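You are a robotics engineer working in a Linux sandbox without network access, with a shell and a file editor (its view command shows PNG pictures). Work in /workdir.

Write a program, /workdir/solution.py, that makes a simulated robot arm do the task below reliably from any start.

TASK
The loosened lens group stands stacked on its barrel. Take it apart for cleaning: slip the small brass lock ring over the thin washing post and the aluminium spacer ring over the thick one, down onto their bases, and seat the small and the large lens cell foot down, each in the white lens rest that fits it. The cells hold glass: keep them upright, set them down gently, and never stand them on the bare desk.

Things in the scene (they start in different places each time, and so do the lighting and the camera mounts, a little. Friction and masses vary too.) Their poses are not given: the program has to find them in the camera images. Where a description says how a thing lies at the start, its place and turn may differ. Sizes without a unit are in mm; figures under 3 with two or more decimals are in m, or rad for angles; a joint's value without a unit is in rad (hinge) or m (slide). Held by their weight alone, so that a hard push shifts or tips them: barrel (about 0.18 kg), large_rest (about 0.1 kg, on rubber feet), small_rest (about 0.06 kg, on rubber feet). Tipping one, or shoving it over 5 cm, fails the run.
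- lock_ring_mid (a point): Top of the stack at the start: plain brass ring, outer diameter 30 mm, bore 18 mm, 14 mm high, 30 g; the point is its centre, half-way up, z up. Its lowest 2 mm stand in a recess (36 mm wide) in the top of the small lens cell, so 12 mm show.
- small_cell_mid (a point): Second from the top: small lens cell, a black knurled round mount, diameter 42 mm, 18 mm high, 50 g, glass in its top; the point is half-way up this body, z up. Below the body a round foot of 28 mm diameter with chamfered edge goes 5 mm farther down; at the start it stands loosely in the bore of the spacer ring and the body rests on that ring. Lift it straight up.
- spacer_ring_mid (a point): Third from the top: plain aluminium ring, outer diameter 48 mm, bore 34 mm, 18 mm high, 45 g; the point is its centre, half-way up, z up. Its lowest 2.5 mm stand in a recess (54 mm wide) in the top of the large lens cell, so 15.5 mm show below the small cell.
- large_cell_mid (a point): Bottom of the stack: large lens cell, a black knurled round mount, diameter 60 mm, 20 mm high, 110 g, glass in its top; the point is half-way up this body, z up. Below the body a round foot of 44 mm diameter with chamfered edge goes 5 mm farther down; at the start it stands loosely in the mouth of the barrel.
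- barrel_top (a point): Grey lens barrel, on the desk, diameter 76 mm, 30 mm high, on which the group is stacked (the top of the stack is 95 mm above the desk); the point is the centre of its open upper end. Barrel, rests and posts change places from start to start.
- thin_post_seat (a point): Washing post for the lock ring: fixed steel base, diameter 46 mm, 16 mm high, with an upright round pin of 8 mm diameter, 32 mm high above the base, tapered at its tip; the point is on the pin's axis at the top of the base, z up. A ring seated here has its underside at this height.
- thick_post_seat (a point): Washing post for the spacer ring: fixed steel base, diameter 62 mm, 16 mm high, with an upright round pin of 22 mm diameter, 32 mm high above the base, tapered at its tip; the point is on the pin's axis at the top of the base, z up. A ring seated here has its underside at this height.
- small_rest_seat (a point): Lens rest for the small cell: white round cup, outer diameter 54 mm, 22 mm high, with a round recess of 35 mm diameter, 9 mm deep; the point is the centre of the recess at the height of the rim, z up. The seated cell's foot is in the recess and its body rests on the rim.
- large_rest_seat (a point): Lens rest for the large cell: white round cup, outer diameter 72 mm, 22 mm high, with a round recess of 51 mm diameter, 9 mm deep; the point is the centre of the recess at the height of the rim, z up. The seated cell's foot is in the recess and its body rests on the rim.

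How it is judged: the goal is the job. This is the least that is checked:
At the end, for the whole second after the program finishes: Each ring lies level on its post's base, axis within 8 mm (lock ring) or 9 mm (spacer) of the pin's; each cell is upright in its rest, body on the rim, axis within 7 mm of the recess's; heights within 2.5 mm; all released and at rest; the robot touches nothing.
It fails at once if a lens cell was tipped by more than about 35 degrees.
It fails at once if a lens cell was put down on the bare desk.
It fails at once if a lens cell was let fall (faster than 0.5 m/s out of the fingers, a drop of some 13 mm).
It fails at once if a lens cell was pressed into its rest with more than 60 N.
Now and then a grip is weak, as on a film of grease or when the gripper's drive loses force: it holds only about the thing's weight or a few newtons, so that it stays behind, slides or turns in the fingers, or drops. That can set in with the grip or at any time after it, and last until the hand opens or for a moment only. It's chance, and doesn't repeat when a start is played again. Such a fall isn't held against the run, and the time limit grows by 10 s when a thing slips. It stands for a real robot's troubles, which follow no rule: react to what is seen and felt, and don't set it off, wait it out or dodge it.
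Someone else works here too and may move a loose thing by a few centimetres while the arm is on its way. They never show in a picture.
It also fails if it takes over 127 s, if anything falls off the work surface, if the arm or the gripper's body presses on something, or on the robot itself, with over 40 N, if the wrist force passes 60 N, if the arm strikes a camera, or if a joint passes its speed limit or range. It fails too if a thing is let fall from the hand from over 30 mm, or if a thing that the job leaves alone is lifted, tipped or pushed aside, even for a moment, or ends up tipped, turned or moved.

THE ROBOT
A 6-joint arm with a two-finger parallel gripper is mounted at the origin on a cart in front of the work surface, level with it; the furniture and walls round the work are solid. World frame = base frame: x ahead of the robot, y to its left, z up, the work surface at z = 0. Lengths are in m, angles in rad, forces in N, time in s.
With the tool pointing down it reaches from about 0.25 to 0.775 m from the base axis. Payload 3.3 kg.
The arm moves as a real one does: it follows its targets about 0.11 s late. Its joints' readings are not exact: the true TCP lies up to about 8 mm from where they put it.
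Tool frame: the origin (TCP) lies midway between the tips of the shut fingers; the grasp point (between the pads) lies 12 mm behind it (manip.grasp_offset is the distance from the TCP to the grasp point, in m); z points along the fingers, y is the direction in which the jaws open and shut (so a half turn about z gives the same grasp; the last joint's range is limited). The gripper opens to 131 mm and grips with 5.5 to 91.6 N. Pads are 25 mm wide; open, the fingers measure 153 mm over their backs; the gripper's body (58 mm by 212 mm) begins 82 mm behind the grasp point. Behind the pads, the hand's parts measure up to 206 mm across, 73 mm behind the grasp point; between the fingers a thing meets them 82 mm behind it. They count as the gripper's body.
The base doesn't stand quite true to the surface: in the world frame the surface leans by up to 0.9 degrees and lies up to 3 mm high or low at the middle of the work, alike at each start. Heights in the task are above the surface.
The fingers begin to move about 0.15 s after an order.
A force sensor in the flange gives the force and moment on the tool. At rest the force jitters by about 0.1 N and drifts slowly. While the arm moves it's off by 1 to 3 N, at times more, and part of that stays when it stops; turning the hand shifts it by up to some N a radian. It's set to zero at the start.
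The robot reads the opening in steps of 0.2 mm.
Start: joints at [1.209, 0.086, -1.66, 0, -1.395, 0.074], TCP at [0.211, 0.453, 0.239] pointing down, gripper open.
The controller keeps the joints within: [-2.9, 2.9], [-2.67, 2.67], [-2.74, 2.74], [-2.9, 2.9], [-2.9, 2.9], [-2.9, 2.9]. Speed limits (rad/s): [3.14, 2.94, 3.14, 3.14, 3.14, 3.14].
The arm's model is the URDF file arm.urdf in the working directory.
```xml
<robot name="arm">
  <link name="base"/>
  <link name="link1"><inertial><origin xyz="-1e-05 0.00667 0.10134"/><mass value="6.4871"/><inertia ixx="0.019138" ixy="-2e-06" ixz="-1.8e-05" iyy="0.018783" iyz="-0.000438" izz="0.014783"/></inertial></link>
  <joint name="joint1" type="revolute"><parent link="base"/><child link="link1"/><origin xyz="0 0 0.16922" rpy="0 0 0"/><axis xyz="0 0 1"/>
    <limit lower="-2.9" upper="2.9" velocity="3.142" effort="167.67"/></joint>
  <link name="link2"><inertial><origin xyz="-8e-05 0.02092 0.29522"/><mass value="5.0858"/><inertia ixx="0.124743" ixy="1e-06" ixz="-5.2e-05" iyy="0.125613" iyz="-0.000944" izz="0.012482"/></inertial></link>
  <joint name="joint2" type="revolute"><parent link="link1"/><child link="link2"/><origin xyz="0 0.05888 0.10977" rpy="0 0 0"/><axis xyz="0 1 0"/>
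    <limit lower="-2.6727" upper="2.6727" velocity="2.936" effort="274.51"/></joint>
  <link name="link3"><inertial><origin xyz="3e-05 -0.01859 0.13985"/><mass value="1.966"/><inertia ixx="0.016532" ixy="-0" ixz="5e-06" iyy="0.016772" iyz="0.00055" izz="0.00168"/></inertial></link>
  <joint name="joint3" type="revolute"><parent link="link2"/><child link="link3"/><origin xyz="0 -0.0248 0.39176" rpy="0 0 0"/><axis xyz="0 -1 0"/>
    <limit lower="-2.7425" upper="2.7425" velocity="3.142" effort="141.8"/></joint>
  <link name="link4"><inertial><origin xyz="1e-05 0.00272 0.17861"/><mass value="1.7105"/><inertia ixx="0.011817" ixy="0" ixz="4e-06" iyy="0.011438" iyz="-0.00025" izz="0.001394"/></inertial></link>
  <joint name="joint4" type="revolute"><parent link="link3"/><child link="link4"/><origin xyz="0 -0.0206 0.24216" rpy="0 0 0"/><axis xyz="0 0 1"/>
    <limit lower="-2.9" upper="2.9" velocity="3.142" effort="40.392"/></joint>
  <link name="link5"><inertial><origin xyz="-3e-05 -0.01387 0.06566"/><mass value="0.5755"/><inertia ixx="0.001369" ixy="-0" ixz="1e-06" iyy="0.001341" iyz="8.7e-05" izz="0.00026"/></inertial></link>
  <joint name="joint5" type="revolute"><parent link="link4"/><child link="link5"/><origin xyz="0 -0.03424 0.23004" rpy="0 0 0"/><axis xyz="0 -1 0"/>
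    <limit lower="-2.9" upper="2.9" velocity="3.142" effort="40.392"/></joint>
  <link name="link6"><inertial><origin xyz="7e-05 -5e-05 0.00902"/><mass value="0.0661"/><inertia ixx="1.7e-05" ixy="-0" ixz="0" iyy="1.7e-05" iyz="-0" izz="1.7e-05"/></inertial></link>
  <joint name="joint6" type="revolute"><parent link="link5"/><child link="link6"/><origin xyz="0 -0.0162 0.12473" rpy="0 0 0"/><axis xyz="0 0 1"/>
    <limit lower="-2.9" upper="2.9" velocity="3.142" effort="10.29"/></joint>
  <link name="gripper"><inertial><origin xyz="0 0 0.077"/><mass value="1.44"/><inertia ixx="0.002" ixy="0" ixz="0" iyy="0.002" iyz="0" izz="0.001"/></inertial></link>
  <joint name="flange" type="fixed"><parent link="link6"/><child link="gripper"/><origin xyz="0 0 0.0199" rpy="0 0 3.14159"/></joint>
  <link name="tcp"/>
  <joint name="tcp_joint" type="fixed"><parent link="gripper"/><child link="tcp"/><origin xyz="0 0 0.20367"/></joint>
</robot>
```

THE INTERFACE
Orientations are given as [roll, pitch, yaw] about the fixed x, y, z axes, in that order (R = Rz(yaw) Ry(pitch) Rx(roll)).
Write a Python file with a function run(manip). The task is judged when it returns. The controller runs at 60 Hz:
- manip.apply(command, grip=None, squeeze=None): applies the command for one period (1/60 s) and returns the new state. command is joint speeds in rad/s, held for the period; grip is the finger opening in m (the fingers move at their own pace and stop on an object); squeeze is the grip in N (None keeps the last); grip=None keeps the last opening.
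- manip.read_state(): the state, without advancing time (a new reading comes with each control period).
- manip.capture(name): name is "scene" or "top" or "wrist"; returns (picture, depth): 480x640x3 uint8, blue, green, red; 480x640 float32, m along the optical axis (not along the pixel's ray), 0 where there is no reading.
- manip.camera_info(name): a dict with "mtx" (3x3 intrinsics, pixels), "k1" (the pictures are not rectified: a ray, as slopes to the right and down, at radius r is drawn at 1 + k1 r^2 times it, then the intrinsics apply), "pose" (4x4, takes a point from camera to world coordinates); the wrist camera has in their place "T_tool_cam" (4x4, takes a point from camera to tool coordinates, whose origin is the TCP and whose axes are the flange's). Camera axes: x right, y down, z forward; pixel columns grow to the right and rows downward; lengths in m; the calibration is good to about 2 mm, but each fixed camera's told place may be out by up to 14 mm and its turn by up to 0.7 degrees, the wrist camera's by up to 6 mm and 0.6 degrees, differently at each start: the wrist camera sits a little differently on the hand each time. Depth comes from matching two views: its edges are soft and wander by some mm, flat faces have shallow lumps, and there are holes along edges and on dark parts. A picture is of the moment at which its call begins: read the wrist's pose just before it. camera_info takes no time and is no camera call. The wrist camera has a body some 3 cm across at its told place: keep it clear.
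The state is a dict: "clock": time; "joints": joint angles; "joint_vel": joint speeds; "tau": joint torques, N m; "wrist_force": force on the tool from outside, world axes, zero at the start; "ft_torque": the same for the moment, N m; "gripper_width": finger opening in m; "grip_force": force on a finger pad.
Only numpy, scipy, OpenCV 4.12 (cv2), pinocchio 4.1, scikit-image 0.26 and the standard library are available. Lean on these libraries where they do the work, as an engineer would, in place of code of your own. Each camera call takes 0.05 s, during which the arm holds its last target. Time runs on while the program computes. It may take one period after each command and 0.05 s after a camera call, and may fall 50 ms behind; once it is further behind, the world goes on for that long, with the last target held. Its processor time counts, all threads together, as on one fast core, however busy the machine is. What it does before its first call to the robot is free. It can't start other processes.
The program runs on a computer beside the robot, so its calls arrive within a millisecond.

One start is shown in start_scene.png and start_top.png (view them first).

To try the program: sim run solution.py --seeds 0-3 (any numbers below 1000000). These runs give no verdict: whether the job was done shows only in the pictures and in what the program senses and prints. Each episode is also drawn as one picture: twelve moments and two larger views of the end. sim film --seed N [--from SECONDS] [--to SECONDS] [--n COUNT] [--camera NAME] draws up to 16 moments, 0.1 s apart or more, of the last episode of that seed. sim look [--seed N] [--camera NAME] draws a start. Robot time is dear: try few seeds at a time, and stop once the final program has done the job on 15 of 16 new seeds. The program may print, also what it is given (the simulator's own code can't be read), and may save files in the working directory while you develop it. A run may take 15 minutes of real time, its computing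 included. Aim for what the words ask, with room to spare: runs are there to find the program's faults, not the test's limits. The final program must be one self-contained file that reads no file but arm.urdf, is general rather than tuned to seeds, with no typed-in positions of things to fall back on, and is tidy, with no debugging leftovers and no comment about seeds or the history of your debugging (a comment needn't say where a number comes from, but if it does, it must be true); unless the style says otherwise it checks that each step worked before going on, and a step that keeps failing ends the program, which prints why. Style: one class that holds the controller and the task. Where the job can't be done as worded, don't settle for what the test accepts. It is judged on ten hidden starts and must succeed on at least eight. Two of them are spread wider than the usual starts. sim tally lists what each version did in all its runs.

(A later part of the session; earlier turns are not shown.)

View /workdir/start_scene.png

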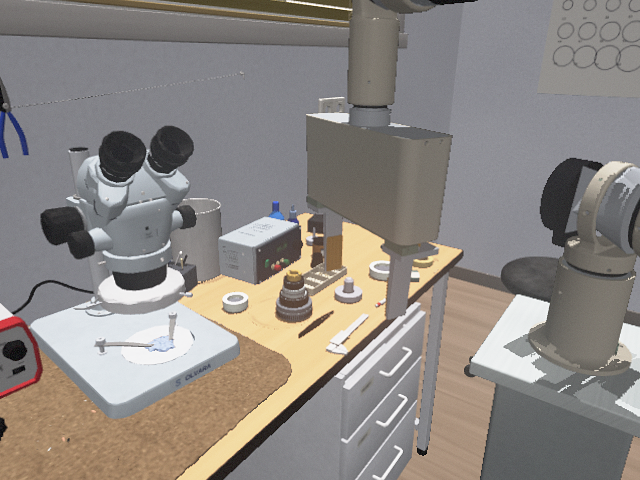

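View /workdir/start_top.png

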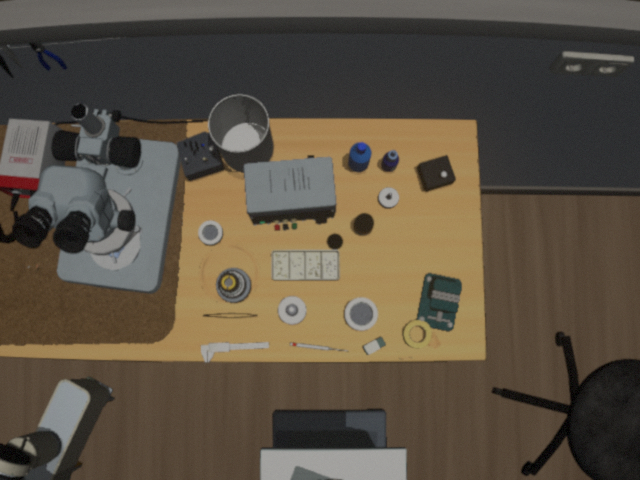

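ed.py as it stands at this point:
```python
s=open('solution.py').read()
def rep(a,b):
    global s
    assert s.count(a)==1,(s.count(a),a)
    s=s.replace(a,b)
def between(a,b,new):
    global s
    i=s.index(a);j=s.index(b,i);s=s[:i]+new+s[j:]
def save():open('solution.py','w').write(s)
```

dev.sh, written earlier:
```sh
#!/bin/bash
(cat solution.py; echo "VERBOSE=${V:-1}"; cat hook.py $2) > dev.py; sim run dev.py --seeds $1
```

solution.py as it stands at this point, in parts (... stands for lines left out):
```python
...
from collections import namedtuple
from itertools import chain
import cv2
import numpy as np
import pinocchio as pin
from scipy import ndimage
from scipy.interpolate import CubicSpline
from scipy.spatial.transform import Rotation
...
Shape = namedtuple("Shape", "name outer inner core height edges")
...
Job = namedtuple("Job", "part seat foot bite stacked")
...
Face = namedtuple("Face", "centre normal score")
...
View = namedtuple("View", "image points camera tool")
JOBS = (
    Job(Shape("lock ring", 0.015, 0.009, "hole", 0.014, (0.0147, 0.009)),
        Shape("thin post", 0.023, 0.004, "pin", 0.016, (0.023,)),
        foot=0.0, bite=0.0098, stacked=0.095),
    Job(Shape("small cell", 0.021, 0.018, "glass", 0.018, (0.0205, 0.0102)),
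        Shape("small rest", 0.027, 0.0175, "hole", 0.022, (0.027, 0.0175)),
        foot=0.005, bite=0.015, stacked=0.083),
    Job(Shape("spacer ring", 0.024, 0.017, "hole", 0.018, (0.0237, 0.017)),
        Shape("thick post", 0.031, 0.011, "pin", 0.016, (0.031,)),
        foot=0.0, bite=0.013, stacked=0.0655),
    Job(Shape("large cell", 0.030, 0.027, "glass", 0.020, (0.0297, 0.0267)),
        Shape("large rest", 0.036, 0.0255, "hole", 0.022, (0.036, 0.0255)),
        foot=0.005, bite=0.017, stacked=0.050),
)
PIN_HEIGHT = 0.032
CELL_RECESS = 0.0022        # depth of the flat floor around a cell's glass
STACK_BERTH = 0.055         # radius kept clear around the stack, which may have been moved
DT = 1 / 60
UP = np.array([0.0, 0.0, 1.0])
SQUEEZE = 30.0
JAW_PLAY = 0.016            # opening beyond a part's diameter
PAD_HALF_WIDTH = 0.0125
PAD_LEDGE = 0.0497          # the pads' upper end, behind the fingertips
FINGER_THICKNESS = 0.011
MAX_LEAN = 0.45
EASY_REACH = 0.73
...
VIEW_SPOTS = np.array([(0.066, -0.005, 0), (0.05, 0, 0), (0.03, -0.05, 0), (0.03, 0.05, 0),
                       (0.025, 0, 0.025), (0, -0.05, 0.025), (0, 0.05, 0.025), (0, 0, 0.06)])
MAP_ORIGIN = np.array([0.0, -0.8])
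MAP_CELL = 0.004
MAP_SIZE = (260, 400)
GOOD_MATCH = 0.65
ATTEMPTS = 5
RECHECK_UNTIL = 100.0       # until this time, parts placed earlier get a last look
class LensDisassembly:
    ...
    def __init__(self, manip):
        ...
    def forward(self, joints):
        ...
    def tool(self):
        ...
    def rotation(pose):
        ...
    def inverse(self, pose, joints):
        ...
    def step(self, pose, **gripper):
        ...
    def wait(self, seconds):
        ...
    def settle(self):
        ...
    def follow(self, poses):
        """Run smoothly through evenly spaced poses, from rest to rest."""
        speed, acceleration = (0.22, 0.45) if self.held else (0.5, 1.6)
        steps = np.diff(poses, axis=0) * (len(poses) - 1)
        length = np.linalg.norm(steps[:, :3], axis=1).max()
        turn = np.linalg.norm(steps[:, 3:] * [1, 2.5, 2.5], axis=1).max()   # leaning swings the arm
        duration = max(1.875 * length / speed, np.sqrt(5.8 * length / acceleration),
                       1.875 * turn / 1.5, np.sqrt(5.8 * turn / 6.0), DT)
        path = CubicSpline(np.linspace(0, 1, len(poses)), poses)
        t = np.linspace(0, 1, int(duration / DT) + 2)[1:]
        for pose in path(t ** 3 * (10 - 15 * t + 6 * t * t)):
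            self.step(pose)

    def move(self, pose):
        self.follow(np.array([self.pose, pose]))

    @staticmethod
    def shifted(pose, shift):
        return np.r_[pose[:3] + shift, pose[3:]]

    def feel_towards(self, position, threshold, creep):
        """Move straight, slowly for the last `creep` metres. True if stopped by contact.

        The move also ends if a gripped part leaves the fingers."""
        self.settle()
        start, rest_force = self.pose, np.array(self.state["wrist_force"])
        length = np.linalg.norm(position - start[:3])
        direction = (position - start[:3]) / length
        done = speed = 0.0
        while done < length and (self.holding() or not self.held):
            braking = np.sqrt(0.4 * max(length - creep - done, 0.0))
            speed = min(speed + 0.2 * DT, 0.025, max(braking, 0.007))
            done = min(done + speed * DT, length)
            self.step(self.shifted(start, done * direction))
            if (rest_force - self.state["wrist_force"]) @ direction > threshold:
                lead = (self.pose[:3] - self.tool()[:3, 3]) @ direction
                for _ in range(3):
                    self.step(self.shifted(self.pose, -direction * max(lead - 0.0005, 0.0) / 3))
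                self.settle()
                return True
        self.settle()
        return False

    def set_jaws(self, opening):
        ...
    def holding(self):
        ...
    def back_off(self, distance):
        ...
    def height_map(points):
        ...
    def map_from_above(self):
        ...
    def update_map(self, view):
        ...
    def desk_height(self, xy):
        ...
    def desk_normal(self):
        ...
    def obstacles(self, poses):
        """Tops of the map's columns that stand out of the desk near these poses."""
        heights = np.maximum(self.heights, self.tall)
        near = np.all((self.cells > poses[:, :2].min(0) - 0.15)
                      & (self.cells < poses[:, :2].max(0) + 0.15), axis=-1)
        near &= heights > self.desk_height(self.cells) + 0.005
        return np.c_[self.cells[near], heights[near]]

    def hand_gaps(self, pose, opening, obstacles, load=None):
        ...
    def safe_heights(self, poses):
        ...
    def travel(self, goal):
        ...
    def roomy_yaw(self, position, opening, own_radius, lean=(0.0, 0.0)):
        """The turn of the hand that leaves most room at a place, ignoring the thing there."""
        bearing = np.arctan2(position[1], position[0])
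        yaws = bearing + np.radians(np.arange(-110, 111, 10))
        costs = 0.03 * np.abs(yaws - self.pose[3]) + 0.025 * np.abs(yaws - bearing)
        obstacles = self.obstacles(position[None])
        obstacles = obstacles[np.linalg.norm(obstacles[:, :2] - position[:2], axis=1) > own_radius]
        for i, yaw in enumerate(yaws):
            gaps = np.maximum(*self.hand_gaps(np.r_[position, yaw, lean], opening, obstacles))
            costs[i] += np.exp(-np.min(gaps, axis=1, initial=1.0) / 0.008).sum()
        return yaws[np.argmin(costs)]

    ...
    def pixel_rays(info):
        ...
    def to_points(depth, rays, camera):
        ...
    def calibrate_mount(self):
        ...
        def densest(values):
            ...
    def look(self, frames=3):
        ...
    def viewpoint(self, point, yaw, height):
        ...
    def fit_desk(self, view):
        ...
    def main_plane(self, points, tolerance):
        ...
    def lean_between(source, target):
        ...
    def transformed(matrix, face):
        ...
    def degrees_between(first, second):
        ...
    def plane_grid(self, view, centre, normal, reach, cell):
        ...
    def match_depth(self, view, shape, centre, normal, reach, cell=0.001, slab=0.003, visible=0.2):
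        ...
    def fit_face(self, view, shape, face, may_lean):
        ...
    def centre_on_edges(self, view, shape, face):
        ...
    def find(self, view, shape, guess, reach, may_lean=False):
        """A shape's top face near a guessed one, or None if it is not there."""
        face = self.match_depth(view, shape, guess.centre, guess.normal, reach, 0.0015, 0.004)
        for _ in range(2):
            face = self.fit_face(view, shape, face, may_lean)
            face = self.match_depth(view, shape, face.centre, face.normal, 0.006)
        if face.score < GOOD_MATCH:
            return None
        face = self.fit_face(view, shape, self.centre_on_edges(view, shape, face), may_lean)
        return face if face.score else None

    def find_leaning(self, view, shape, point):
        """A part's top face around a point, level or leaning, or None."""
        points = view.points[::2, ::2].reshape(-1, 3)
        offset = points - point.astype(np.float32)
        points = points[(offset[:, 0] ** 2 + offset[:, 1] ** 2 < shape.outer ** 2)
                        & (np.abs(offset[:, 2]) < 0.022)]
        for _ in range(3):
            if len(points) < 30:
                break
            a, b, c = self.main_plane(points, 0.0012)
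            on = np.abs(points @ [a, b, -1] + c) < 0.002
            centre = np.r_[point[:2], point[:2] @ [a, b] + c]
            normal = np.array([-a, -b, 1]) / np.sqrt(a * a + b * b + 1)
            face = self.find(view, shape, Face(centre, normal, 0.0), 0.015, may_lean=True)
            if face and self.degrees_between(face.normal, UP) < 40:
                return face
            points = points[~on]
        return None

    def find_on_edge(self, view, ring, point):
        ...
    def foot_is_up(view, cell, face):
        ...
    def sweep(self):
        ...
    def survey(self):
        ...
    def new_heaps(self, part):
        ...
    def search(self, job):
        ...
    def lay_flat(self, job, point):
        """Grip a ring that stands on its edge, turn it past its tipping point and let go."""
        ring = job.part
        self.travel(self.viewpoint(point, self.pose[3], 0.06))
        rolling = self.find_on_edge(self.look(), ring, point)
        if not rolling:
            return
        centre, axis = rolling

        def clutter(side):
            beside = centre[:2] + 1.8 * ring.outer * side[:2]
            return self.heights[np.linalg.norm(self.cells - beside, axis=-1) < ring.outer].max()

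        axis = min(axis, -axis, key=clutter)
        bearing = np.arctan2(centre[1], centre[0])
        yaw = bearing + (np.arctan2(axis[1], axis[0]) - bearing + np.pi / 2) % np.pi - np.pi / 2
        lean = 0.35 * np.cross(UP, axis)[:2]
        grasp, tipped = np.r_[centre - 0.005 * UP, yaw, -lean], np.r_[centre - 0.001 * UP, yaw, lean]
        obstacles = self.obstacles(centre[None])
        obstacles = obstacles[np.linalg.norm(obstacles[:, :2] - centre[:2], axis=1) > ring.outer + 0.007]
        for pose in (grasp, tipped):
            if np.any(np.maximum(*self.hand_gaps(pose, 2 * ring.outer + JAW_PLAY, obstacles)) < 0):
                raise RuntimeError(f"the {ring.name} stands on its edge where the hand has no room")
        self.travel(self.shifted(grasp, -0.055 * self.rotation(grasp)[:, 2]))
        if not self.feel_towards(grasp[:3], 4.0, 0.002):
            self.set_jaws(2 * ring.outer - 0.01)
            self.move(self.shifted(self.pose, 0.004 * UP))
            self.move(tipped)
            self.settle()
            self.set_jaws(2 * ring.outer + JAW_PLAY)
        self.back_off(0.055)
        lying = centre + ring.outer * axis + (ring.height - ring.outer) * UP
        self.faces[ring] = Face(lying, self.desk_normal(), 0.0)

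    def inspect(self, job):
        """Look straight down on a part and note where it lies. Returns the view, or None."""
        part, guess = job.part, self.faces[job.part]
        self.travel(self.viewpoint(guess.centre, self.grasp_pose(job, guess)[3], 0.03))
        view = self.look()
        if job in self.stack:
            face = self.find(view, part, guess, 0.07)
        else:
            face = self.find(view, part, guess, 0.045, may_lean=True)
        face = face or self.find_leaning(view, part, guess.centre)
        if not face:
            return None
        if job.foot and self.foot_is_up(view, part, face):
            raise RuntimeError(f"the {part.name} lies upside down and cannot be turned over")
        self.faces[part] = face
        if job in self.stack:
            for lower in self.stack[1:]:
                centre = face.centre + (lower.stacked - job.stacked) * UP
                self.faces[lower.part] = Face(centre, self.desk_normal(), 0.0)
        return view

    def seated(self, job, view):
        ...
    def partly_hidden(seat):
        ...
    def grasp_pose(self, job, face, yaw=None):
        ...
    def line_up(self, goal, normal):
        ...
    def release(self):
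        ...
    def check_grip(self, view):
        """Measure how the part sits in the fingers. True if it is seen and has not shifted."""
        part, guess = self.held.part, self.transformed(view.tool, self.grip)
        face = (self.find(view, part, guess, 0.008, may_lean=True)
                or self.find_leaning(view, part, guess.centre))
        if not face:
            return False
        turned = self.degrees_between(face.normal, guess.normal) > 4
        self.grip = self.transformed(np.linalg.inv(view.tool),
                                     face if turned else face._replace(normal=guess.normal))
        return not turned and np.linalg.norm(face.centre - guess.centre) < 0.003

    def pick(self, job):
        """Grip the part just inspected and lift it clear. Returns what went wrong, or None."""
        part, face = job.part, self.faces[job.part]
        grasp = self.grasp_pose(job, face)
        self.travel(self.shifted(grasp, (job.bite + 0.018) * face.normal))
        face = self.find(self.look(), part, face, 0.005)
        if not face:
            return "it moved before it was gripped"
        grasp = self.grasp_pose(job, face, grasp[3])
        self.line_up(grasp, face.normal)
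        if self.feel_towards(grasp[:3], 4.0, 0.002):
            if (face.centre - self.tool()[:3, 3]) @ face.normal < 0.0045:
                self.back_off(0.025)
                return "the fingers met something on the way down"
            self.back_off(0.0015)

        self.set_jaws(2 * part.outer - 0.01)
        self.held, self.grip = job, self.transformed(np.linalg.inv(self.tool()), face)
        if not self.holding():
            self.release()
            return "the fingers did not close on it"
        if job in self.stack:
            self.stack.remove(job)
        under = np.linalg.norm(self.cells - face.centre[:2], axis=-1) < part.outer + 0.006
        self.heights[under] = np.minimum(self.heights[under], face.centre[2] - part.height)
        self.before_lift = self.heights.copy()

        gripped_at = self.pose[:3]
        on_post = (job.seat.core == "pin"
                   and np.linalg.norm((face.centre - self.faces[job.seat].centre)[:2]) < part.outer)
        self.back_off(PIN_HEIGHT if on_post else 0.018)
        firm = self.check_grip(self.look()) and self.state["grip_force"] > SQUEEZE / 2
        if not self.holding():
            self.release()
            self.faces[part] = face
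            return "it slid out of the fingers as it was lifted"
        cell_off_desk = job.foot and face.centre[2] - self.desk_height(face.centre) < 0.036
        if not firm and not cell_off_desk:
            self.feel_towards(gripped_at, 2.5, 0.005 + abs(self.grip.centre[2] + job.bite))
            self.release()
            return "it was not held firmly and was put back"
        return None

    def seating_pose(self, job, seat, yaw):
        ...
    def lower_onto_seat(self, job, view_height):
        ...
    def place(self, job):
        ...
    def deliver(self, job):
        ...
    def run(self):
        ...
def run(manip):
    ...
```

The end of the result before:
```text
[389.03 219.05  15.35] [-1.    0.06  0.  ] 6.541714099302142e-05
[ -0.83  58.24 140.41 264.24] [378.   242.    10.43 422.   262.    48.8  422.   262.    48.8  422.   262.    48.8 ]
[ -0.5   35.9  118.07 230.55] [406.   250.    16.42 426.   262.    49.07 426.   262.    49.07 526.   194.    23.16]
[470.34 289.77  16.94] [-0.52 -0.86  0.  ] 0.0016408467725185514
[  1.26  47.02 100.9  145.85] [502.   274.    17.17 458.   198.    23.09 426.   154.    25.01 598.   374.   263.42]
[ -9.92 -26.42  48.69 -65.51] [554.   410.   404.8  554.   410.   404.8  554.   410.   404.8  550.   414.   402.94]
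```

```bash
cd /workdir; cat > e5.py <<'E'
from ed import *
between("\n        def clutter(side):","        self.faces[ring] = Face(lying",'''        bearing = np.arctan2(centre[1], centre[0])
        yaw = bearing + (np.arctan2(axis[1], axis[0]) - bearing + np.pi / 2) % np.pi - np.pi / 2
        opening = 2 * ring.outer + JAW_PLAY / 2

        def leaning(angle):
            pose = np.r_[centre, yaw, angle * np.cross(UP, axis)[:2]]
            return self.shifted(pose, 0.004 * self.rotation(pose)[:, 2])

        def room(angles):
            poses = np.array([leaning(angle) for angle in angles])
            obstacles = self.obstacles(poses)
            return min(np.maximum(*self.hand_gaps(pose, opening, obstacles))[1:].min() for pose in poses)

        def landing(angles):
            return centre + np.sign(angles[1] - angles[0]) * ring.outer * axis

        def clutter(angles):
            near = np.linalg.norm(self.cells - landing(angles)[:2], axis=-1) < 1.5 * ring.outer
            return np.maximum(self.heights[near], 0).mean() + 0.003 * abs(sum(angles))

        turns = [(-0.35, 0.35), (0.35, -0.35), (0, 0.62), (0, -0.62), (0.62, 0), (-0.62, 0)]
        turns = [angles for angles in turns if room(angles) > 0.012]
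        if not turns:
            raise RuntimeError(f"the {ring.name} stands on its edge where the hand has no room")
        turn = min(turns, key=clutter)
        grasp, tipped = map(leaning, turn)
        self.set_jaws(opening)
        self.travel(self.shifted(grasp, -0.055 * self.rotation(grasp)[:, 2]))
        self.line_up(grasp, -self.rotation(grasp)[:, 2])
        if self.feel_towards(grasp[:3], 4.0, 0.006):
            self.back_off(0.0015)
        if np.linalg.norm(self.pose[:3] - grasp[:3]) < 0.004:
            self.set_jaws(2 * ring.outer - 0.01)
            self.move(self.shifted(self.pose, 0.004 * UP))
            self.move(self.shifted(tipped, 0.004 * UP))
            self.settle()
        self.set_jaws(2 * ring.outer + JAW_PLAY)
        self.back_off(0.055)
        lying = landing(turn) + (ring.height - ring.outer) * UP
''')
rep('''            self.settle()
        self.set_jaws(2 * ring.outer + JAW_PLAY)
        self.back_off(0.055)
''','''            self.settle()
            self.set_jaws(opening)
        self.back_off(0.055)
        self.set_jaws(2 * ring.outer + JAW_PLAY)
''')
rep('''        near = np.all((self.cells > poses[:, :2].min(0) - 0.15)
                      & (self.cells < poses[:, :2].max(0) + 0.15), axis=-1)
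''','''        reach = 0.15 + 0.4 * np.linalg.norm(poses[:, 4:], axis=1).max()
        near = np.all((self.cells > poses[:, :2].min(0) - reach)
                      & (self.cells < poses[:, :2].max(0) + reach), axis=-1)
''')
rep("self.obstacles(position[None])","self.obstacles(np.r_[position, 0, lean][None])")
rep('''0.025 * np.abs(yaws - bearing)
''','''0.025 * np.abs(yaws - bearing)
        costs += 2.0 * np.abs(np.c_[np.cos(yaws), np.sin(yaws)] @ lean)     # keeps the jaws level
''')
rep('''        if job in self.stack:
            self.stack.remove(job)
''','''        from_stack = job in self.stack
        if from_stack:
            self.stack.remove(job)
''')
between("        firm = self.check_grip","        return None\n\n    def seating_pose",'''        unshifted = self.check_grip(self.look())
        if not self.holding():
            self.release()
            self.faces[part] = face
            return "it slid out of the fingers as it was lifted"
        # A part that lay askew may well shift as it is gripped; one off the stack should not.
        weak = self.state["grip_force"] < SQUEEZE / 2 or (from_stack and not unshifted)
        cell_off_desk = job.foot and face.centre[2] - self.desk_height(face.centre) < 0.036
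        if weak and not cell_off_desk:
            self.feel_towards(gripped_at, 2.5, 0.005 + abs(self.grip.centre[2] + job.bite))
            self.release()
            return "it was not held firmly and was put back"
''')
rep('''        part, guess = self.held.part, self.transformed(view.tool, self.grip)
''','''        part, guess = self.held.part, self.transformed(view.tool, self.grip)
''')
save()
E
python3 e5.py; for s in 11 13 15; do V=0 ./dev.sh $s-$s drop.py; done
```

```text
seed 11: ran (52.83 s, 0.61 s of it while the program computed)
  peaks (forces smoothed over 0.04 s; joint_speed as a share of its limit): {'wrist_N': 6.01, 'joint_speed': 0.46}
  printed:
    cal [ 4.15 -1.3  -4.15] None
    
    15.5 DROP lock ring [416.99 220.41  67.13]
    19.0 FOUND [389.2  233.82  19.65] [24.15 -4.25] 0.8660714285714286
    lock ring: it slipped out of the fingers
     20.6 seated lock ring False [-36.79 -29.54   2.52]
     33.9 feel True [0.77 0.22 2.16] |  35.7 seated lock ring True [ 0.67 -0.34 13.93]
    
    46.3 DROP small cell [432.41 132.39  70.62]
     46.6 grip False [  0.28   0.   -14.74] [ 0.05 -0.  ] 0.0 0.044688
    49.9 FOUND [403.4   72.94  20.5 ] [1.71 2.17] 0.828042328042328
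    small cell: it slipped out of the fingers
    Stopped the small cell lies upside down and cannot be turned over
    max z held 0.10612969187084685 data/r75647
seed 11 drawn, picture: /workdir/pics/film_23_11.png
1 run
seed 13: ran (103.17 s, 0.62 s of it while the program computed)
  peaks (forces smoothed over 0.04 s; joint_speed as a share of its limit): {'wrist_N': 9.53, 'joint_speed': 0.79}; upsets: ['small_rest was moved 32 mm at 1.3 s']
  printed:
    cal [-0.35 -2.75  1.1 ] None
    
    15.0 DROP lock ring [490.48 316.04  67.89]
     15.3 grip False [-0.14 -0.15 -9.45] [0.05 0.02] 0.0 0.032256
    33.3 FOUND [456.18 281.39  15.88] [-0.41 -0.51] 0.0
    lock ring: it slipped out of the fingers
     47.4 feel True [0.48 0.05 1.97] |  49.6 seated lock ring True [-0.    0.15 14.16]
     64.2 feel True [0.39 0.08 2.37] |  66.3 seated small cell True [ 0.67  0.33 18.27]
    
    76.8 DROP spacer ring [446.41 112.8   73.13]
    79.4 FOUND [450.78 111.17  34.67] [-0.12 -1.25] 0.75
    spacer ring: it slipped out of the fingers
     81.0 seated spacer ring True [ 4.2  -2.51 17.66]
     94.1 feel True [0.39 0.01 1.85] |  96.1 seated large cell True [ 0.52 -0.05 20.1 ]
     99.0 seated lock ring True [-0.    0.05 13.96]
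    101.6 seated small cell True [ 0.37  0.03 18.16]
    Done: both rings are on their posts and both cells in their rests.
    max z held 0.10319450597285908 data/r62889
seed 13 drawn, picture: /workdir/pics/film_24_13.png
1 run
seed 15: ran (113.86 s, 0.86 s of it while the program computed)
  peaks (forces smoothed over 0.04 s; joint_speed as a share of its limit): {'wrist_N': 20.58, 'joint_speed': 0.63}
  printed:
    cal [-0.6   5.95  2.1 ] None
     15.0 grip False [-0.34 -0.47 -5.34] [-0.   -0.05] 29.99975189822493 0.027888
    
    15.7 DROP lock ring [476.6  211.02  75.51]
    30.4 FOUND [450.14 176.82  14.21] [ 0.44 -1.02] 0.0
    lock ring: it slipped out of the fingers
     44.7 feel True [0.42 0.21 2.06] |  46.6 seated lock ring True [-0.09  0.89 14.22]
     61.2 feel True [ 0.46 -0.    1.75] |  63.3 seated small cell True [ 0.85 -0.6  18.35]
    
    71.0 DROP spacer ring [575.27  83.51  64.06]
    74.5 FOUND [548.35  44.36  28.16] [-0.86 22.5 ] 0.8547297297297297
    spacer ring: it slipped out of the fingers
     81.6 feel True [0.3  0.82 1.89] |  83.0 grip False [ 1.73 -1.02 -8.1 ] [ 0.11 -7.47] 29.81637733809647 0.046535999999999994
     90.6 feel True [ 0.4  -0.14  1.98] |  92.8 seated spacer ring True [ 0.09 -0.72 17.9 ]
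    110.0 feel True [ 0.38 -0.23  2.31] | 112.2 seated large cell True [ 0.71 -0.75 20.44]
    Done: both rings are on their posts and both cells in their rests.
    max z held 0.12290970581891039 data/r87529
seed 15 drawn, picture: /workdir/pics/film_25_15.png
1 run
```

```bash
cd /workdir; cat > e6.py <<'E'
from ed import *
between("        steps = np.diff(poses","        t = np.linspace(0, 1, int(",'''        path = CubicSpline(np.linspace(0, 1, len(poses)), poses)
        samples = path(np.linspace(0, 1, 13))
        joints = [self.joints]
        for pose in samples[1:]:
            joints.append(self.inverse(pose, joints[-1]))
        length = 12 * np.linalg.norm(np.diff(samples[:, :3], axis=0), axis=1).max()
        turn = 12 * np.abs(np.diff(joints, axis=0)).max()
        lean = np.linalg.norm(poses[-1, 4:] - poses[0, 4:])
        # A minimum-jerk profile peaks at 1.875 times the mean speed and at 5.8 way / time^2.
        duration = max(1.875 * length / speed, np.sqrt(5.8 * length / acceleration),
                       1.875 * turn / 1.7, np.sqrt(5.8 * turn / 6.0), 1.875 * lean / 0.7)
''')
save()
E
python3 e6.py; cat solution.py; sim run solution.py --seeds 100-103
```

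```text
"""Take a stacked lens group apart: rings onto their posts, cells into their rests.

Every thing of the job has a round, flat top face. The wrist camera finds that face
in depth and centres it on its colour edges. The camera's mount is calibrated on the
fingers, paths clear a height map of the desk, and parts are set down by feel.
"""
from collections import namedtuple
from itertools import chain

import cv2
import numpy as np
import pinocchio as pin
from scipy import ndimage
from scipy.interpolate import CubicSpline
from scipy.spatial.transform import Rotation

# A round top face: outer and inner radius, what is inside ("hole", "pin", "glass" or
# "hidden"), height above what the thing rests on, and radii of its colour edges.
Shape = namedtuple("Shape", "name outer inner core height edges")
# foot: what reaches below the resting face; bite: fingertips below the top face;
# stacked: height of the top face above the desk at the start.
Job = namedtuple("Job", "part seat foot bite stacked")
# Centre and upward normal of a top face, and how well it matched (0 to 1).
Face = namedtuple("Face", "centre normal score")
# A wrist picture, the world point of each pixel, and the camera and tool poses.
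View = namedtuple("View", "image points camera tool")

JOBS = (
    Job(Shape("lock ring", 0.015, 0.009, "hole", 0.014, (0.0147, 0.009)),
        Shape("thin post", 0.023, 0.004, "pin", 0.016, (0.023,)),
        foot=0.0, bite=0.0098, stacked=0.095),
    Job(Shape("small cell", 0.021, 0.018, "glass", 0.018, (0.0205, 0.0102)),
        Shape("small rest", 0.027, 0.0175, "hole", 0.022, (0.027, 0.0175)),
        foot=0.005, bite=0.015, stacked=0.083),
    Job(Shape("spacer ring", 0.024, 0.017, "hole", 0.018, (0.0237, 0.017)),
        Shape("thick post", 0.031, 0.011, "pin", 0.016, (0.031,)),
        foot=0.0, bite=0.013, stacked=0.0655),
    Job(Shape("large cell", 0.030, 0.027, "glass", 0.020, (0.0297, 0.0267)),
        Shape("large rest", 0.036, 0.0255, "hole", 0.022, (0.036, 0.0255)),
        foot=0.005, bite=0.017, stacked=0.050),
)
PIN_HEIGHT = 0.032
CELL_RECESS = 0.0022        # depth of the flat floor around a cell's glass
STACK_BERTH = 0.055         # radius kept clear around the stack, which may have been moved

DT = 1 / 60
UP = np.array([0.0, 0.0, 1.0])
SQUEEZE = 30.0
JAW_PLAY = 0.016            # opening beyond a part's diameter
PAD_HALF_WIDTH = 0.0125
PAD_LEDGE = 0.0497          # the pads' upper end, behind the fingertips
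FINGER_THICKNESS = 0.011
MAX_LEAN = 0.45
EASY_REACH = 0.73
# Places in the tool frame where the camera sees past fingers and load, the best first.
VIEW_SPOTS = np.array([(0.066, -0.005, 0), (0.05, 0, 0), (0.03, -0.05, 0), (0.03, 0.05, 0),
                       (0.025, 0, 0.025), (0, -0.05, 0.025), (0, 0.05, 0.025), (0, 0, 0.06)])

MAP_ORIGIN = np.array([0.0, -0.8])
MAP_CELL = 0.004
MAP_SIZE = (260, 400)

GOOD_MATCH = 0.65
ATTEMPTS = 5
RECHECK_UNTIL = 100.0       # until this time, parts placed earlier get a last look


class LensDisassembly:
    """Arm controller and task. A hand pose is [x, y, z, yaw, lean_x, lean_y]:
    the TCP, the turn about the vertical, and a rotation vector that leans the tool."""

    def __init__(self, manip):
        self.model = pin.buildModelFromUrdf("arm.urdf")
        self.data = self.model.createData()
        self.tcp = self.model.getFrameId("tcp")
        self.rng = np.random.default_rng(0)
        self.cells = MAP_ORIGIN + (np.moveaxis(np.indices(MAP_SIZE), 0, -1) + 0.5) * MAP_CELL
        self.heights = np.full(MAP_SIZE, -1.0)
        self.tall = self.heights.copy()
        self.desk = np.zeros(3)     # z = desk . (x, y, 1)
        self.faces = {}             # shape -> where it was last seen
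        self.stack = []             # the jobs whose parts are still on the barrel, top first
        self.held = None            # the job whose part was gripped
        self.grip = None            # that part's top face in tool coordinates
        self.before_lift = None     # the height map without the part last gripped

        self.manip = manip
        self.state = manip.read_state()
        self.joints = np.array(self.state["joints"])
        tool = self.forward(self.joints)
        self.pose = np.r_[tool[:3, 3], np.arctan2(tool[1, 0], tool[0, 0]), 0, 0]
        self.lens = manip.camera_info("wrist")
        self.mount = np.array(self.lens["T_tool_cam"])
        self.rays = self.pixel_rays(self.lens)

    # ------------------------------------------------------------------ arm

    def forward(self, joints):
        pin.framesForwardKinematics(self.model, self.data, np.asarray(joints))
        return self.data.oMf[self.tcp].homogeneous.copy()

    def tool(self):
        return self.forward(self.state["joints"])

    @staticmethod
    def rotation(pose):
        return pin.exp3(np.r_[pose[4:], 0.0]) @ pin.rpy.rpyToMatrix(np.pi, 0.0, pose[3])

    def inverse(self, pose, joints):
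        goal = pin.SE3(self.rotation(pose), pose[:3].copy())
        for _ in range(30):
            error = pin.log6(pin.SE3(self.forward(joints)).actInv(goal)).vector
            if np.linalg.norm(error) < 1e-5:
                if np.all(np.abs(joints) < self.model.upperPositionLimit - 0.03):
                    return joints
                break
            jacobian = pin.computeFrameJacobian(self.model, self.data, joints, self.tcp)
            joints = joints + np.clip(np.linalg.solve(jacobian, error), -0.3, 0.3)
        raise RuntimeError(f"the arm cannot reach {pose[:3].round(3)}")

    def step(self, pose, **gripper):
        """Command one control period towards a hand pose."""
        speeds = (self.inverse(pose, self.joints) - self.joints) / DT
        speeds /= max(1.0, np.max(np.abs(speeds) / (0.8 * self.model.velocityLimit)))
        self.state = self.manip.apply(speeds, **gripper)
        self.joints = self.joints + speeds * DT
        self.pose = pose
        if self.holding():
            self.faces[self.held.part] = self.transformed(self.tool(), self.grip)

    def wait(self, seconds):
        for _ in range(round(seconds / DT)):
            self.step(self.pose)

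    def settle(self):
        self.wait(0.1)
        for _ in range(40):
            self.step(self.pose)
            if np.max(np.abs(self.state["joint_vel"])) < 0.006:
                break

    def follow(self, poses):
        """Run smoothly through evenly spaced poses, from rest to rest."""
        speed, acceleration = (0.22, 0.45) if self.held else (0.5, 1.6)
        path = CubicSpline(np.linspace(0, 1, len(poses)), poses)
        samples = path(np.linspace(0, 1, 13))
        joints = [self.joints]
        for pose in samples[1:]:
            joints.append(self.inverse(pose, joints[-1]))
        length = 12 * np.linalg.norm(np.diff(samples[:, :3], axis=0), axis=1).max()
        turn = 12 * np.abs(np.diff(joints, axis=0)).max()
        lean = np.linalg.norm(poses[-1, 4:] - poses[0, 4:])
        # A minimum-jerk profile peaks at 1.875 times the mean speed and at 5.8 way / time^2.
        duration = max(1.875 * length / speed, np.sqrt(5.8 * length / acceleration),
                       1.875 * turn / 1.7, np.sqrt(5.8 * turn / 6.0), 1.875 * lean / 0.7)
        t = np.linspace(0, 1, int(duration / DT) + 2)[1:]
        for pose in path(t ** 3 * (10 - 15 * t + 6 * t * t)):
            self.step(pose)

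    def move(self, pose):
        self.follow(np.array([self.pose, pose]))

    @staticmethod
    def shifted(pose, shift):
        return np.r_[pose[:3] + shift, pose[3:]]

    def feel_towards(self, position, threshold, creep):
        """Move straight, slowly for the last `creep` metres. True if stopped by contact.

        The move also ends if a gripped part leaves the fingers."""
        self.settle()
        start, rest_force = self.pose, np.array(self.state["wrist_force"])
        length = np.linalg.norm(position - start[:3])
        direction = (position - start[:3]) / length
        done = speed = 0.0
        while done < length and (self.holding() or not self.held):
            braking = np.sqrt(0.4 * max(length - creep - done, 0.0))
            speed = min(speed + 0.2 * DT, 0.025, max(braking, 0.007))
            done = min(done + speed * DT, length)
            self.step(self.shifted(start, done * direction))
            if (rest_force - self.state["wrist_force"]) @ direction > threshold:
                lead = (self.pose[:3] - self.tool()[:3, 3]) @ direction
                for _ in range(3):
                    self.step(self.shifted(self.pose, -direction * max(lead - 0.0005, 0.0) / 3))
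                self.settle()
                return True
        self.settle()
        return False

    def set_jaws(self, opening):
        """Order an opening and wait until the fingers have stopped."""
        self.step(self.pose, grip=opening, squeeze=SQUEEZE)
        self.wait(0.2)
        for _ in range(30):
            before = self.state["gripper_width"]
            self.wait(0.1)
            if abs(self.state["gripper_width"] - before) < 0.0003:
                break

    def holding(self):
        return bool(self.held) and abs(self.state["gripper_width"] - 2 * self.held.part.outer) < 0.004

    def back_off(self, distance):
        self.move(self.shifted(self.pose, -distance * self.rotation(self.pose)[:, 2]))

    # ------------------------------------------------------------ obstacles

    @staticmethod
    def height_map(points):
        """The highest point in each cell of the map, -1 where there is none."""
        points = points[np.isfinite(points[:, 2])]
        index = np.floor((points[:, :2] - MAP_ORIGIN) / MAP_CELL).astype(int)
        inside = np.all((index >= 0) & (index < MAP_SIZE), axis=1)
        heights = np.full(np.prod(MAP_SIZE), -1.0)
        np.maximum.at(heights, np.ravel_multi_index(index[inside].T, MAP_SIZE),
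                      points[inside, 2].astype(float))
        return heights.reshape(MAP_SIZE)

    def map_from_above(self):
        info = self.manip.camera_info("top")
        depth = np.median([self.manip.capture("top")[1] for _ in range(3)], axis=0)
        points = self.to_points(cv2.medianBlur(depth, 3), self.pixel_rays(info), info["pose"])
        points = points.reshape(-1, 3)
        along, across = (points[:, :2] @ self.rotation(np.r_[0, 0, 0, self.joints[0], 0, 0])[:2, :2]).T
        arm = (np.abs(across) < 0.16) & (along < np.hypot(*self.pose[:2]) + 0.12)
        self.heights = self.height_map(points[~arm])
        # Tall things can overhang, so what the wrist sees under them must not erase them.
        self.tall = ndimage.maximum_filter(np.where(self.heights > 0.14, self.heights, -1.0), 7)

    def update_map(self, view):
        points = view.points[::2, ::2]
        x, y, z = cv2.split(cv2.transform(points, np.linalg.inv(view.tool)[:3]))
        hand = (x < 0.045) & (np.abs(y) < 0.115) & (z < (0.03 if self.held else 0.005))
        seen = self.height_map(points[~ndimage.maximum_filter(hand, 9)])
        self.heights = np.where(seen > -1, seen, self.heights)

    def desk_height(self, xy):
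        return xy[..., :2] @ self.desk[:2] + self.desk[2]

    def desk_normal(self):
        normal = np.r_[-self.desk[:2], 1.0]
        return normal / np.linalg.norm(normal)

    def obstacles(self, poses):
        """Tops of the map's columns that stand out of the desk near these poses."""
        heights = np.maximum(self.heights, self.tall)
        reach = 0.15 + 0.4 * np.linalg.norm(poses[:, 4:], axis=1).max()
        near = np.all((self.cells > poses[:, :2].min(0) - reach)
                      & (self.cells < poses[:, :2].max(0) + reach), axis=-1)
        near &= heights > self.desk_height(self.cells) + 0.005
        return np.c_[self.cells[near], heights[near]]

    def hand_gaps(self, pose, opening, obstacles, load=None):
        """For each box of the hand and each obstacle: the gap sideways and the gap below."""
        boxes = [(0.0, PAD_HALF_WIDTH, opening / 2 + FINGER_THICKNESS, 0.0),    # fingers
                 (0.0, 0.029, 0.106, 0.084),                                    # body
                 (self.mount[0, 3], 0.02, 0.03, -self.mount[2, 3] - 0.02),      # camera
                 (0.0, 0.07, 0.07, 0.29)]                                       # wrist
        if load:
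            boxes.append((0.0, load.part.outer, load.part.outer,
                          -self.grip.centre[2] - load.part.height - load.foot))
        centre, half_x, half_y, bottom = np.array(boxes).T[:, :, None]
        x, y, z = ((obstacles - pose[:3]) @ self.rotation(pose)).T
        return np.maximum(np.abs(x - centre) - half_x, np.abs(y) - half_y), z + bottom

    def safe_heights(self, poses):
        """The lowest TCP height at each pose that keeps hand and load well clear."""
        obstacles = self.obstacles(poses)
        if self.stack:
            angles = np.linspace(0, 2 * np.pi, 24)
            berth = STACK_BERTH * np.c_[np.cos(angles), np.sin(angles), 0 * angles]
            obstacles = np.vstack([obstacles, self.faces[self.stack[0].part].centre + berth])
        heights = self.desk_height(poses) + 0.062
        for i, pose in enumerate(poses):
            beside, below = self.hand_gaps(pose, self.state["gripper_width"], obstacles, self.held)
            gap = np.min(below[beside < 0.012], initial=1.0)
            heights[i] = max(heights[i], pose[2] + 0.018 - gap)
        return heights

    def travel(self, goal):
        """Go to the goal, or as low over it as is safe, staying close above the obstacles."""
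        poses = np.linspace(self.pose, goal, 25)
        safe = ndimage.maximum_filter1d(self.safe_heights(poses), 3)
        safe[0], safe[-1] = max(safe[0], self.pose[2]), max(safe[-1], goal[2])
        way = np.linspace(0, np.linalg.norm(goal[:2] - self.pose[:2]), len(poses))
        ramps = np.max(safe - 0.5 * np.abs(way - way[:, None]), axis=1, initial=min(safe[0], safe[-1]))
        poses[:, 2] = ndimage.gaussian_filter1d(ramps, 1.0, mode="nearest")
        if poses[0, 2] > self.pose[2] + 0.003:
            self.move(poses[0])
        poses[:, 2] += np.linspace(self.pose[2] - poses[0, 2], 0, len(poses))
        self.follow(poses)
        if self.pose[2] > safe[-1] + 0.005:
            self.move(np.r_[goal[:2], safe[-1], goal[3:]])

    def roomy_yaw(self, position, opening, own_radius, lean=(0.0, 0.0)):
        """The turn of the hand that leaves most room at a place, ignoring the thing there."""
        bearing = np.arctan2(position[1], position[0])
        yaws = bearing + np.radians(np.arange(-110, 111, 10))
        costs = 0.03 * np.abs(yaws - self.pose[3]) + 0.025 * np.abs(yaws - bearing)
        costs += 2.0 * np.abs(np.c_[np.cos(yaws), np.sin(yaws)] @ lean)     # keeps the jaws level
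        obstacles = self.obstacles(np.r_[position, 0, lean][None])
        obstacles = obstacles[np.linalg.norm(obstacles[:, :2] - position[:2], axis=1) > own_radius]
        for i, yaw in enumerate(yaws):
            gaps = np.maximum(*self.hand_gaps(np.r_[position, yaw, lean], opening, obstacles))
< truncated lines 305-583 >
...t].centre + job.part.height * UP
        over = np.r_[last[:2], 0.1]
        self.travel(self.viewpoint(over, self.roomy_yaw(over, 2 * job.part.outer, 0.0), 0.04))
        for view in chain([self.look()], self.sweep()):
            places = [last] if job in self.stack else self.new_heaps(job.part) + [on_seat]
            for place in sorted(places, key=lambda p: np.linalg.norm(p[:2] - last[:2])):
                face = self.find_leaning(view, job.part, place)
                if face:
                    self.faces[job.part] = face
                    return
                rolling = None if job.foot else self.find_on_edge(view, job.part, place)
                if rolling:
                    self.lay_flat(job, rolling[0])
                    return
        raise RuntimeError(f"the {job.part.name} is nowhere to be seen in a pose that can be gripped")

    def lay_flat(self, job, point):
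        """Grip a ring that stands on its edge, turn it past its tipping point and let go."""
        ring = job.part
        self.travel(self.viewpoint(point, self.pose[3], 0.06))
        rolling = self.find_on_edge(self.look(), ring, point)
        if not rolling:
            return
        centre, axis = rolling
        bearing = np.arctan2(centre[1], centre[0])
        yaw = bearing + (np.arctan2(axis[1], axis[0]) - bearing + np.pi / 2) % np.pi - np.pi / 2
        opening = 2 * ring.outer + JAW_PLAY / 2

        def leaning(angle):
            pose = np.r_[centre, yaw, angle * np.cross(UP, axis)[:2]]
            return self.shifted(pose, 0.004 * self.rotation(pose)[:, 2])

        def room(angles):
            poses = np.array([leaning(angle) for angle in angles])
            obstacles = self.obstacles(poses)
            return min(np.maximum(*self.hand_gaps(pose, opening, obstacles))[1:].min() for pose in poses)

        def landing(angles):
            return centre + np.sign(angles[1] - angles[0]) * ring.outer * axis

        def clutter(angles):
            near = np.linalg.norm(self.cells - landing(angles)[:2], axis=-1) < 1.5 * ring.outer
            return np.maximum(self.heights[near], 0).mean() + 0.003 * abs(sum(angles))

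        turns = [(-0.35, 0.35), (0.35, -0.35), (0, 0.62), (0, -0.62), (0.62, 0), (-0.62, 0)]
        turns = [angles for angles in turns if room(angles) > 0.012]
        if not turns:
            raise RuntimeError(f"the {ring.name} stands on its edge where the hand has no room")
        turn = min(turns, key=clutter)
        grasp, tipped = map(leaning, turn)
        self.set_jaws(opening)
        self.travel(self.shifted(grasp, -0.055 * self.rotation(grasp)[:, 2]))
        self.line_up(grasp, -self.rotation(grasp)[:, 2])
        if self.feel_towards(grasp[:3], 4.0, 0.006):
            self.back_off(0.0015)
        if np.linalg.norm(self.pose[:3] - grasp[:3]) < 0.004:
            self.set_jaws(2 * ring.outer - 0.01)
            self.move(self.shifted(self.pose, 0.004 * UP))
            self.move(self.shifted(tipped, 0.004 * UP))
            self.settle()
            self.set_jaws(opening)
        self.back_off(0.055)
        self.set_jaws(2 * ring.outer + JAW_PLAY)
        lying = landing(turn) + (ring.height - ring.outer) * UP
        self.faces[ring] = Face(lying, self.desk_normal(), 0.0)

    def inspect(self, job):
        """Look straight down on a part and note where it lies. Returns the view, or None."""
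        part, guess = job.part, self.faces[job.part]
        self.travel(self.viewpoint(guess.centre, self.grasp_pose(job, guess)[3], 0.03))
        view = self.look()
        if job in self.stack:
            face = self.find(view, part, guess, 0.07)
        else:
            face = self.find(view, part, guess, 0.045, may_lean=True)
        face = face or self.find_leaning(view, part, guess.centre)
        if not face:
            return None
        if job.foot and self.foot_is_up(view, part, face):
            raise RuntimeError(f"the {part.name} lies upside down and cannot be turned over")
        self.faces[part] = face
        if job in self.stack:
            for lower in self.stack[1:]:
                centre = face.centre + (lower.stacked - job.stacked) * UP
                self.faces[lower.part] = Face(centre, self.desk_normal(), 0.0)
        return view

    def seated(self, job, view):
        """Whether the part just inspected lies level, centred and fully down on its seat."""
        top, seat = self.faces[job.part], self.faces[job.seat]
        if np.linalg.norm(top.centre[:2] - seat.centre[:2]) > 0.05:
            return False
        # The strip of rim that shows gives the seat's place but is too narrow to give its height.
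        rim = self.match_depth(view, self.partly_hidden(job.seat), seat.centre, seat.normal, 0.05)
        offset = top.centre - (rim if rim.score > 0.5 else seat).centre
        across, along = (0.0055, 0.002) if job.foot else (0.0075, 0.003)
        return (np.hypot(*offset[:2]) < across and abs(offset[2] - job.part.height) < along
                and self.degrees_between(top.normal, seat.normal) < 4)

    @staticmethod
    def partly_hidden(seat):
        """A seat of which only the rim shows; depth rounds its edge off by about 1 mm."""
        return seat._replace(outer=seat.outer - 0.001, core="hidden", edges=seat.edges[:1])

    def grasp_pose(self, job, face, yaw=None):
        lean = self.lean_between(UP, face.normal)[:2]
        position = face.centre - job.bite * face.normal
        if yaw is None:
            yaw = self.roomy_yaw(position, 2 * job.part.outer + JAW_PLAY,
                                 0.045 if job in self.stack else job.part.outer + 0.005, lean)
        return np.r_[position, yaw, lean]

    def line_up(self, goal, normal):
        """Move across, onto the line along which the goal is to be approached."""
        self.move(self.shifted(goal, (self.pose[:3] - goal[:3]) @ normal * normal))

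    def release(self):
        job, self.held = self.held, None
        self.set_jaws(2 * job.part.outer + JAW_PLAY)
        self.back_off(job.bite + 0.015)

    def check_grip(self, view):
        """Measure how the part sits in the fingers. True if it is seen and has not shifted."""
        part, guess = self.held.part, self.transformed(view.tool, self.grip)
        face = (self.find(view, part, guess, 0.008, may_lean=True)
                or self.find_leaning(view, part, guess.centre))
        if not face:
            return False
        turned = self.degrees_between(face.normal, guess.normal) > 4
        self.grip = self.transformed(np.linalg.inv(view.tool),
                                     face if turned else face._replace(normal=guess.normal))
        return not turned and np.linalg.norm(face.centre - guess.centre) < 0.003

    def pick(self, job):
        """Grip the part just inspected and lift it clear. Returns what went wrong, or None."""
        part, face = job.part, self.faces[job.part]
        grasp = self.grasp_pose(job, face)
        self.travel(self.shifted(grasp, (job.bite + 0.018) * face.normal))
        face = self.find(self.look(), part, face, 0.005)
        if not face:
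            return "it moved before it was gripped"
        grasp = self.grasp_pose(job, face, grasp[3])
        self.line_up(grasp, face.normal)
        if self.feel_towards(grasp[:3], 4.0, 0.002):
            if (face.centre - self.tool()[:3, 3]) @ face.normal < 0.0045:
                self.back_off(0.025)
                return "the fingers met something on the way down"
            self.back_off(0.0015)

        self.set_jaws(2 * part.outer - 0.01)
        self.held, self.grip = job, self.transformed(np.linalg.inv(self.tool()), face)
        if not self.holding():
            self.release()
            return "the fingers did not close on it"
        from_stack = job in self.stack
        if from_stack:
            self.stack.remove(job)
        under = np.linalg.norm(self.cells - face.centre[:2], axis=-1) < part.outer + 0.006
        self.heights[under] = np.minimum(self.heights[under], face.centre[2] - part.height)
        self.before_lift = self.heights.copy()

        gripped_at = self.pose[:3]
        on_post = (job.seat.core == "pin"
                   and np.linalg.norm((face.centre - self.faces[job.seat].centre)[:2]) < part.outer)
        self.back_off(PIN_HEIGHT if on_post else 0.018)
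        unshifted = self.check_grip(self.look())
        if not self.holding():
            self.release()
            self.faces[part] = face
            return "it slid out of the fingers as it was lifted"
        # A part that lay askew may well shift as it is gripped; one off the stack should not.
        weak = self.state["grip_force"] < SQUEEZE / 2 or (from_stack and not unshifted)
        cell_off_desk = job.foot and face.centre[2] - self.desk_height(face.centre) < 0.036
        if weak and not cell_off_desk:
            self.feel_towards(gripped_at, 2.5, 0.005 + abs(self.grip.centre[2] + job.bite))
            self.release()
            return "it was not held firmly and was put back"
        return None

    def seating_pose(self, job, seat, yaw):
        """The hand pose that puts the held part level on its seat."""
        upright = self.rotation(np.r_[0, 0, 0, yaw, 0, 0])
        lean = self.lean_between(upright @ self.grip.normal, seat.normal)[:2]
        lean /= max(1.0, np.linalg.norm(lean) / MAX_LEAN)
        pose = np.r_[seat.centre + job.part.height * seat.normal, yaw, lean]
        return self.shifted(pose, -self.rotation(pose) @ self.grip.centre)

    def lower_onto_seat(self, job, view_height):
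        """Bring the held part to its seat and down on it. Returns what went wrong, or None."""
        part, seat = job.part, self.faces[job.seat]
        yaw = self.roomy_yaw(seat.centre + (part.height - job.bite) * UP,
                             2 * part.outer + JAW_PLAY, job.seat.outer + 0.008)
        self.travel(self.viewpoint(seat.centre, yaw, view_height))
        view = self.look()
        seen = self.find(view, job.seat, seat, 0.015 if job.seat.core == "pin" else 0.07)
        if not seen:
            return f"the {job.seat.name} is not to be seen"
        self.faces[job.seat] = seen
        if np.linalg.norm(seen.centre - seat.centre) > 0.008:
            return f"the {job.seat.name} has been moved"
        if not self.holding():
            return "it slipped on the way"

        self.check_grip(view)
        entry = PIN_HEIGHT if job.seat.core == "pin" else job.foot
        self.travel(self.shifted(self.seating_pose(job, seen, yaw), (entry + 0.012) * seen.normal))
        view = self.look()
        if not self.holding():
            return "it slipped on the way"
        seat = self.find(view, self.partly_hidden(job.seat), seen, 0.004)
        if not seat or np.linalg.norm(seen.centre - seat.centre) > 0.004:
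            return f"the {job.seat.name} is no longer under it"
        self.check_grip(view)
        goal = self.seating_pose(job, seat, yaw)
        self.line_up(goal, seat.normal)
        hover = self.pose
        touched = self.feel_towards(goal[:3] - 0.002 * seat.normal, 2.5, 0.005 + job.foot)
        if not self.holding():
            return "it slipped as it was lowered"

        # Leaning fingers may meet the seat with a corner just before the part does.
        allowed = 0.002 + PAD_HALF_WIDTH * np.linalg.norm(goal[4:])
        if touched and self.tool()[2, 3] - goal[2] < allowed:
            return None
        # In a weak grip the part can slide, so that it lands early or without being felt.
        self.check_grip(self.look())
        gap = self.transformed(self.tool(), self.grip).centre[2] - seat.centre[2] - part.height
        if gap < (allowed if job.foot else PIN_HEIGHT / 3):
            return None
        self.move(hover)
        return f"it did not come down on the {job.seat.name}"

    def place(self, job):
        """Set the held part on its seat and let go. Returns what went wrong, or None."""
        for attempt in range(ATTEMPTS):
            trouble = self.lower_onto_seat(job, 0.05 + 0.025 * max(attempt - 1, 0))
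            if not trouble:
                self.release()
                return None
            if not self.holding():
                self.release()
                self.search(job)
                return "it slipped out of the fingers"
            print(f"{job.part.name}: {trouble}")
        raise RuntimeError(f"could not set the {job.part.name} down: {trouble}")

    def deliver(self, job):
        """Work on a part until it is seen to lie on its seat."""
        self.set_jaws(2 * job.part.outer + JAW_PLAY)
        for attempts_left in range(ATTEMPTS, -1, -1):
            view = self.inspect(job)
            if not view:
                self.search(job)
            elif self.seated(job, view):
                return
            elif attempts_left:
                trouble = self.pick(job) or self.place(job)
                if trouble:
                    print(f"{job.part.name}: {trouble}")
        raise RuntimeError(f"the {job.part.name} is not on the {job.seat.name} after {ATTEMPTS} tries")

    def run(self):
        self.calibrate_mount()
        self.map_from_above()
        self.survey()
        for job in JOBS:
            self.deliver(job)
        for job in JOBS[:-1]:
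            if self.state["clock"] < RECHECK_UNTIL:
                self.deliver(job)
        print("Done: both rings are on their posts and both cells in their rests.")


def run(manip):
    try:
        LensDisassembly(manip).run()
    except RuntimeError as error:
        print(f"Stopped: {error}.")
seed 100: ran (85.15 s, 0.67 s of it while the program computed)
  peaks (forces smoothed over 0.04 s; joint_speed as a share of its limit): {'wrist_N': 12.98, 'joint_speed': 0.53}
  printed:
    Done: both rings are on their posts and both cells in their rests.
seed 101: ran (74.83 s, 0.72 s of it while the program computed)
  peaks (forces smoothed over 0.04 s; joint_speed as a share of its limit): {'wrist_N': 11.47, 'joint_speed': 0.53}
  printed:
    Done: both rings are on their posts and both cells in their rests.
seed 102: ran (78.51 s, 0.54 s of it while the program computed)
  peaks (forces smoothed over 0.04 s; joint_speed as a share of its limit): {'wrist_N': 12.57, 'joint_speed': 0.53}; upsets: ['small_rest was moved 26 mm at 1.6 s']
  printed:
    Done: both rings are on their posts and both cells in their rests.
seed 103: ran (83.25 s, 0.75 s of it while the program computed)
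  peaks (forces smoothed over 0.04 s; joint_speed as a share of its limit): {'wrist_N': 13.16, 'joint_speed': 0.53}; upsets: ['small_rest was moved 18 mm at 7.4 s']
  printed:
    small cell: the small rest has been moved
    Done: both rings are on their posts and both cells in their rests.
seed 100 drawn, picture: /workdir/pics/film_29_100.png
seed 101 drawn, picture: /workdir/pics/film_29_101.png
seed 102 drawn, picture: /workdir/pics/film_29_102.png
seed 103 drawn, picture: /workdir/pics/film_29_103.png
4 run
```

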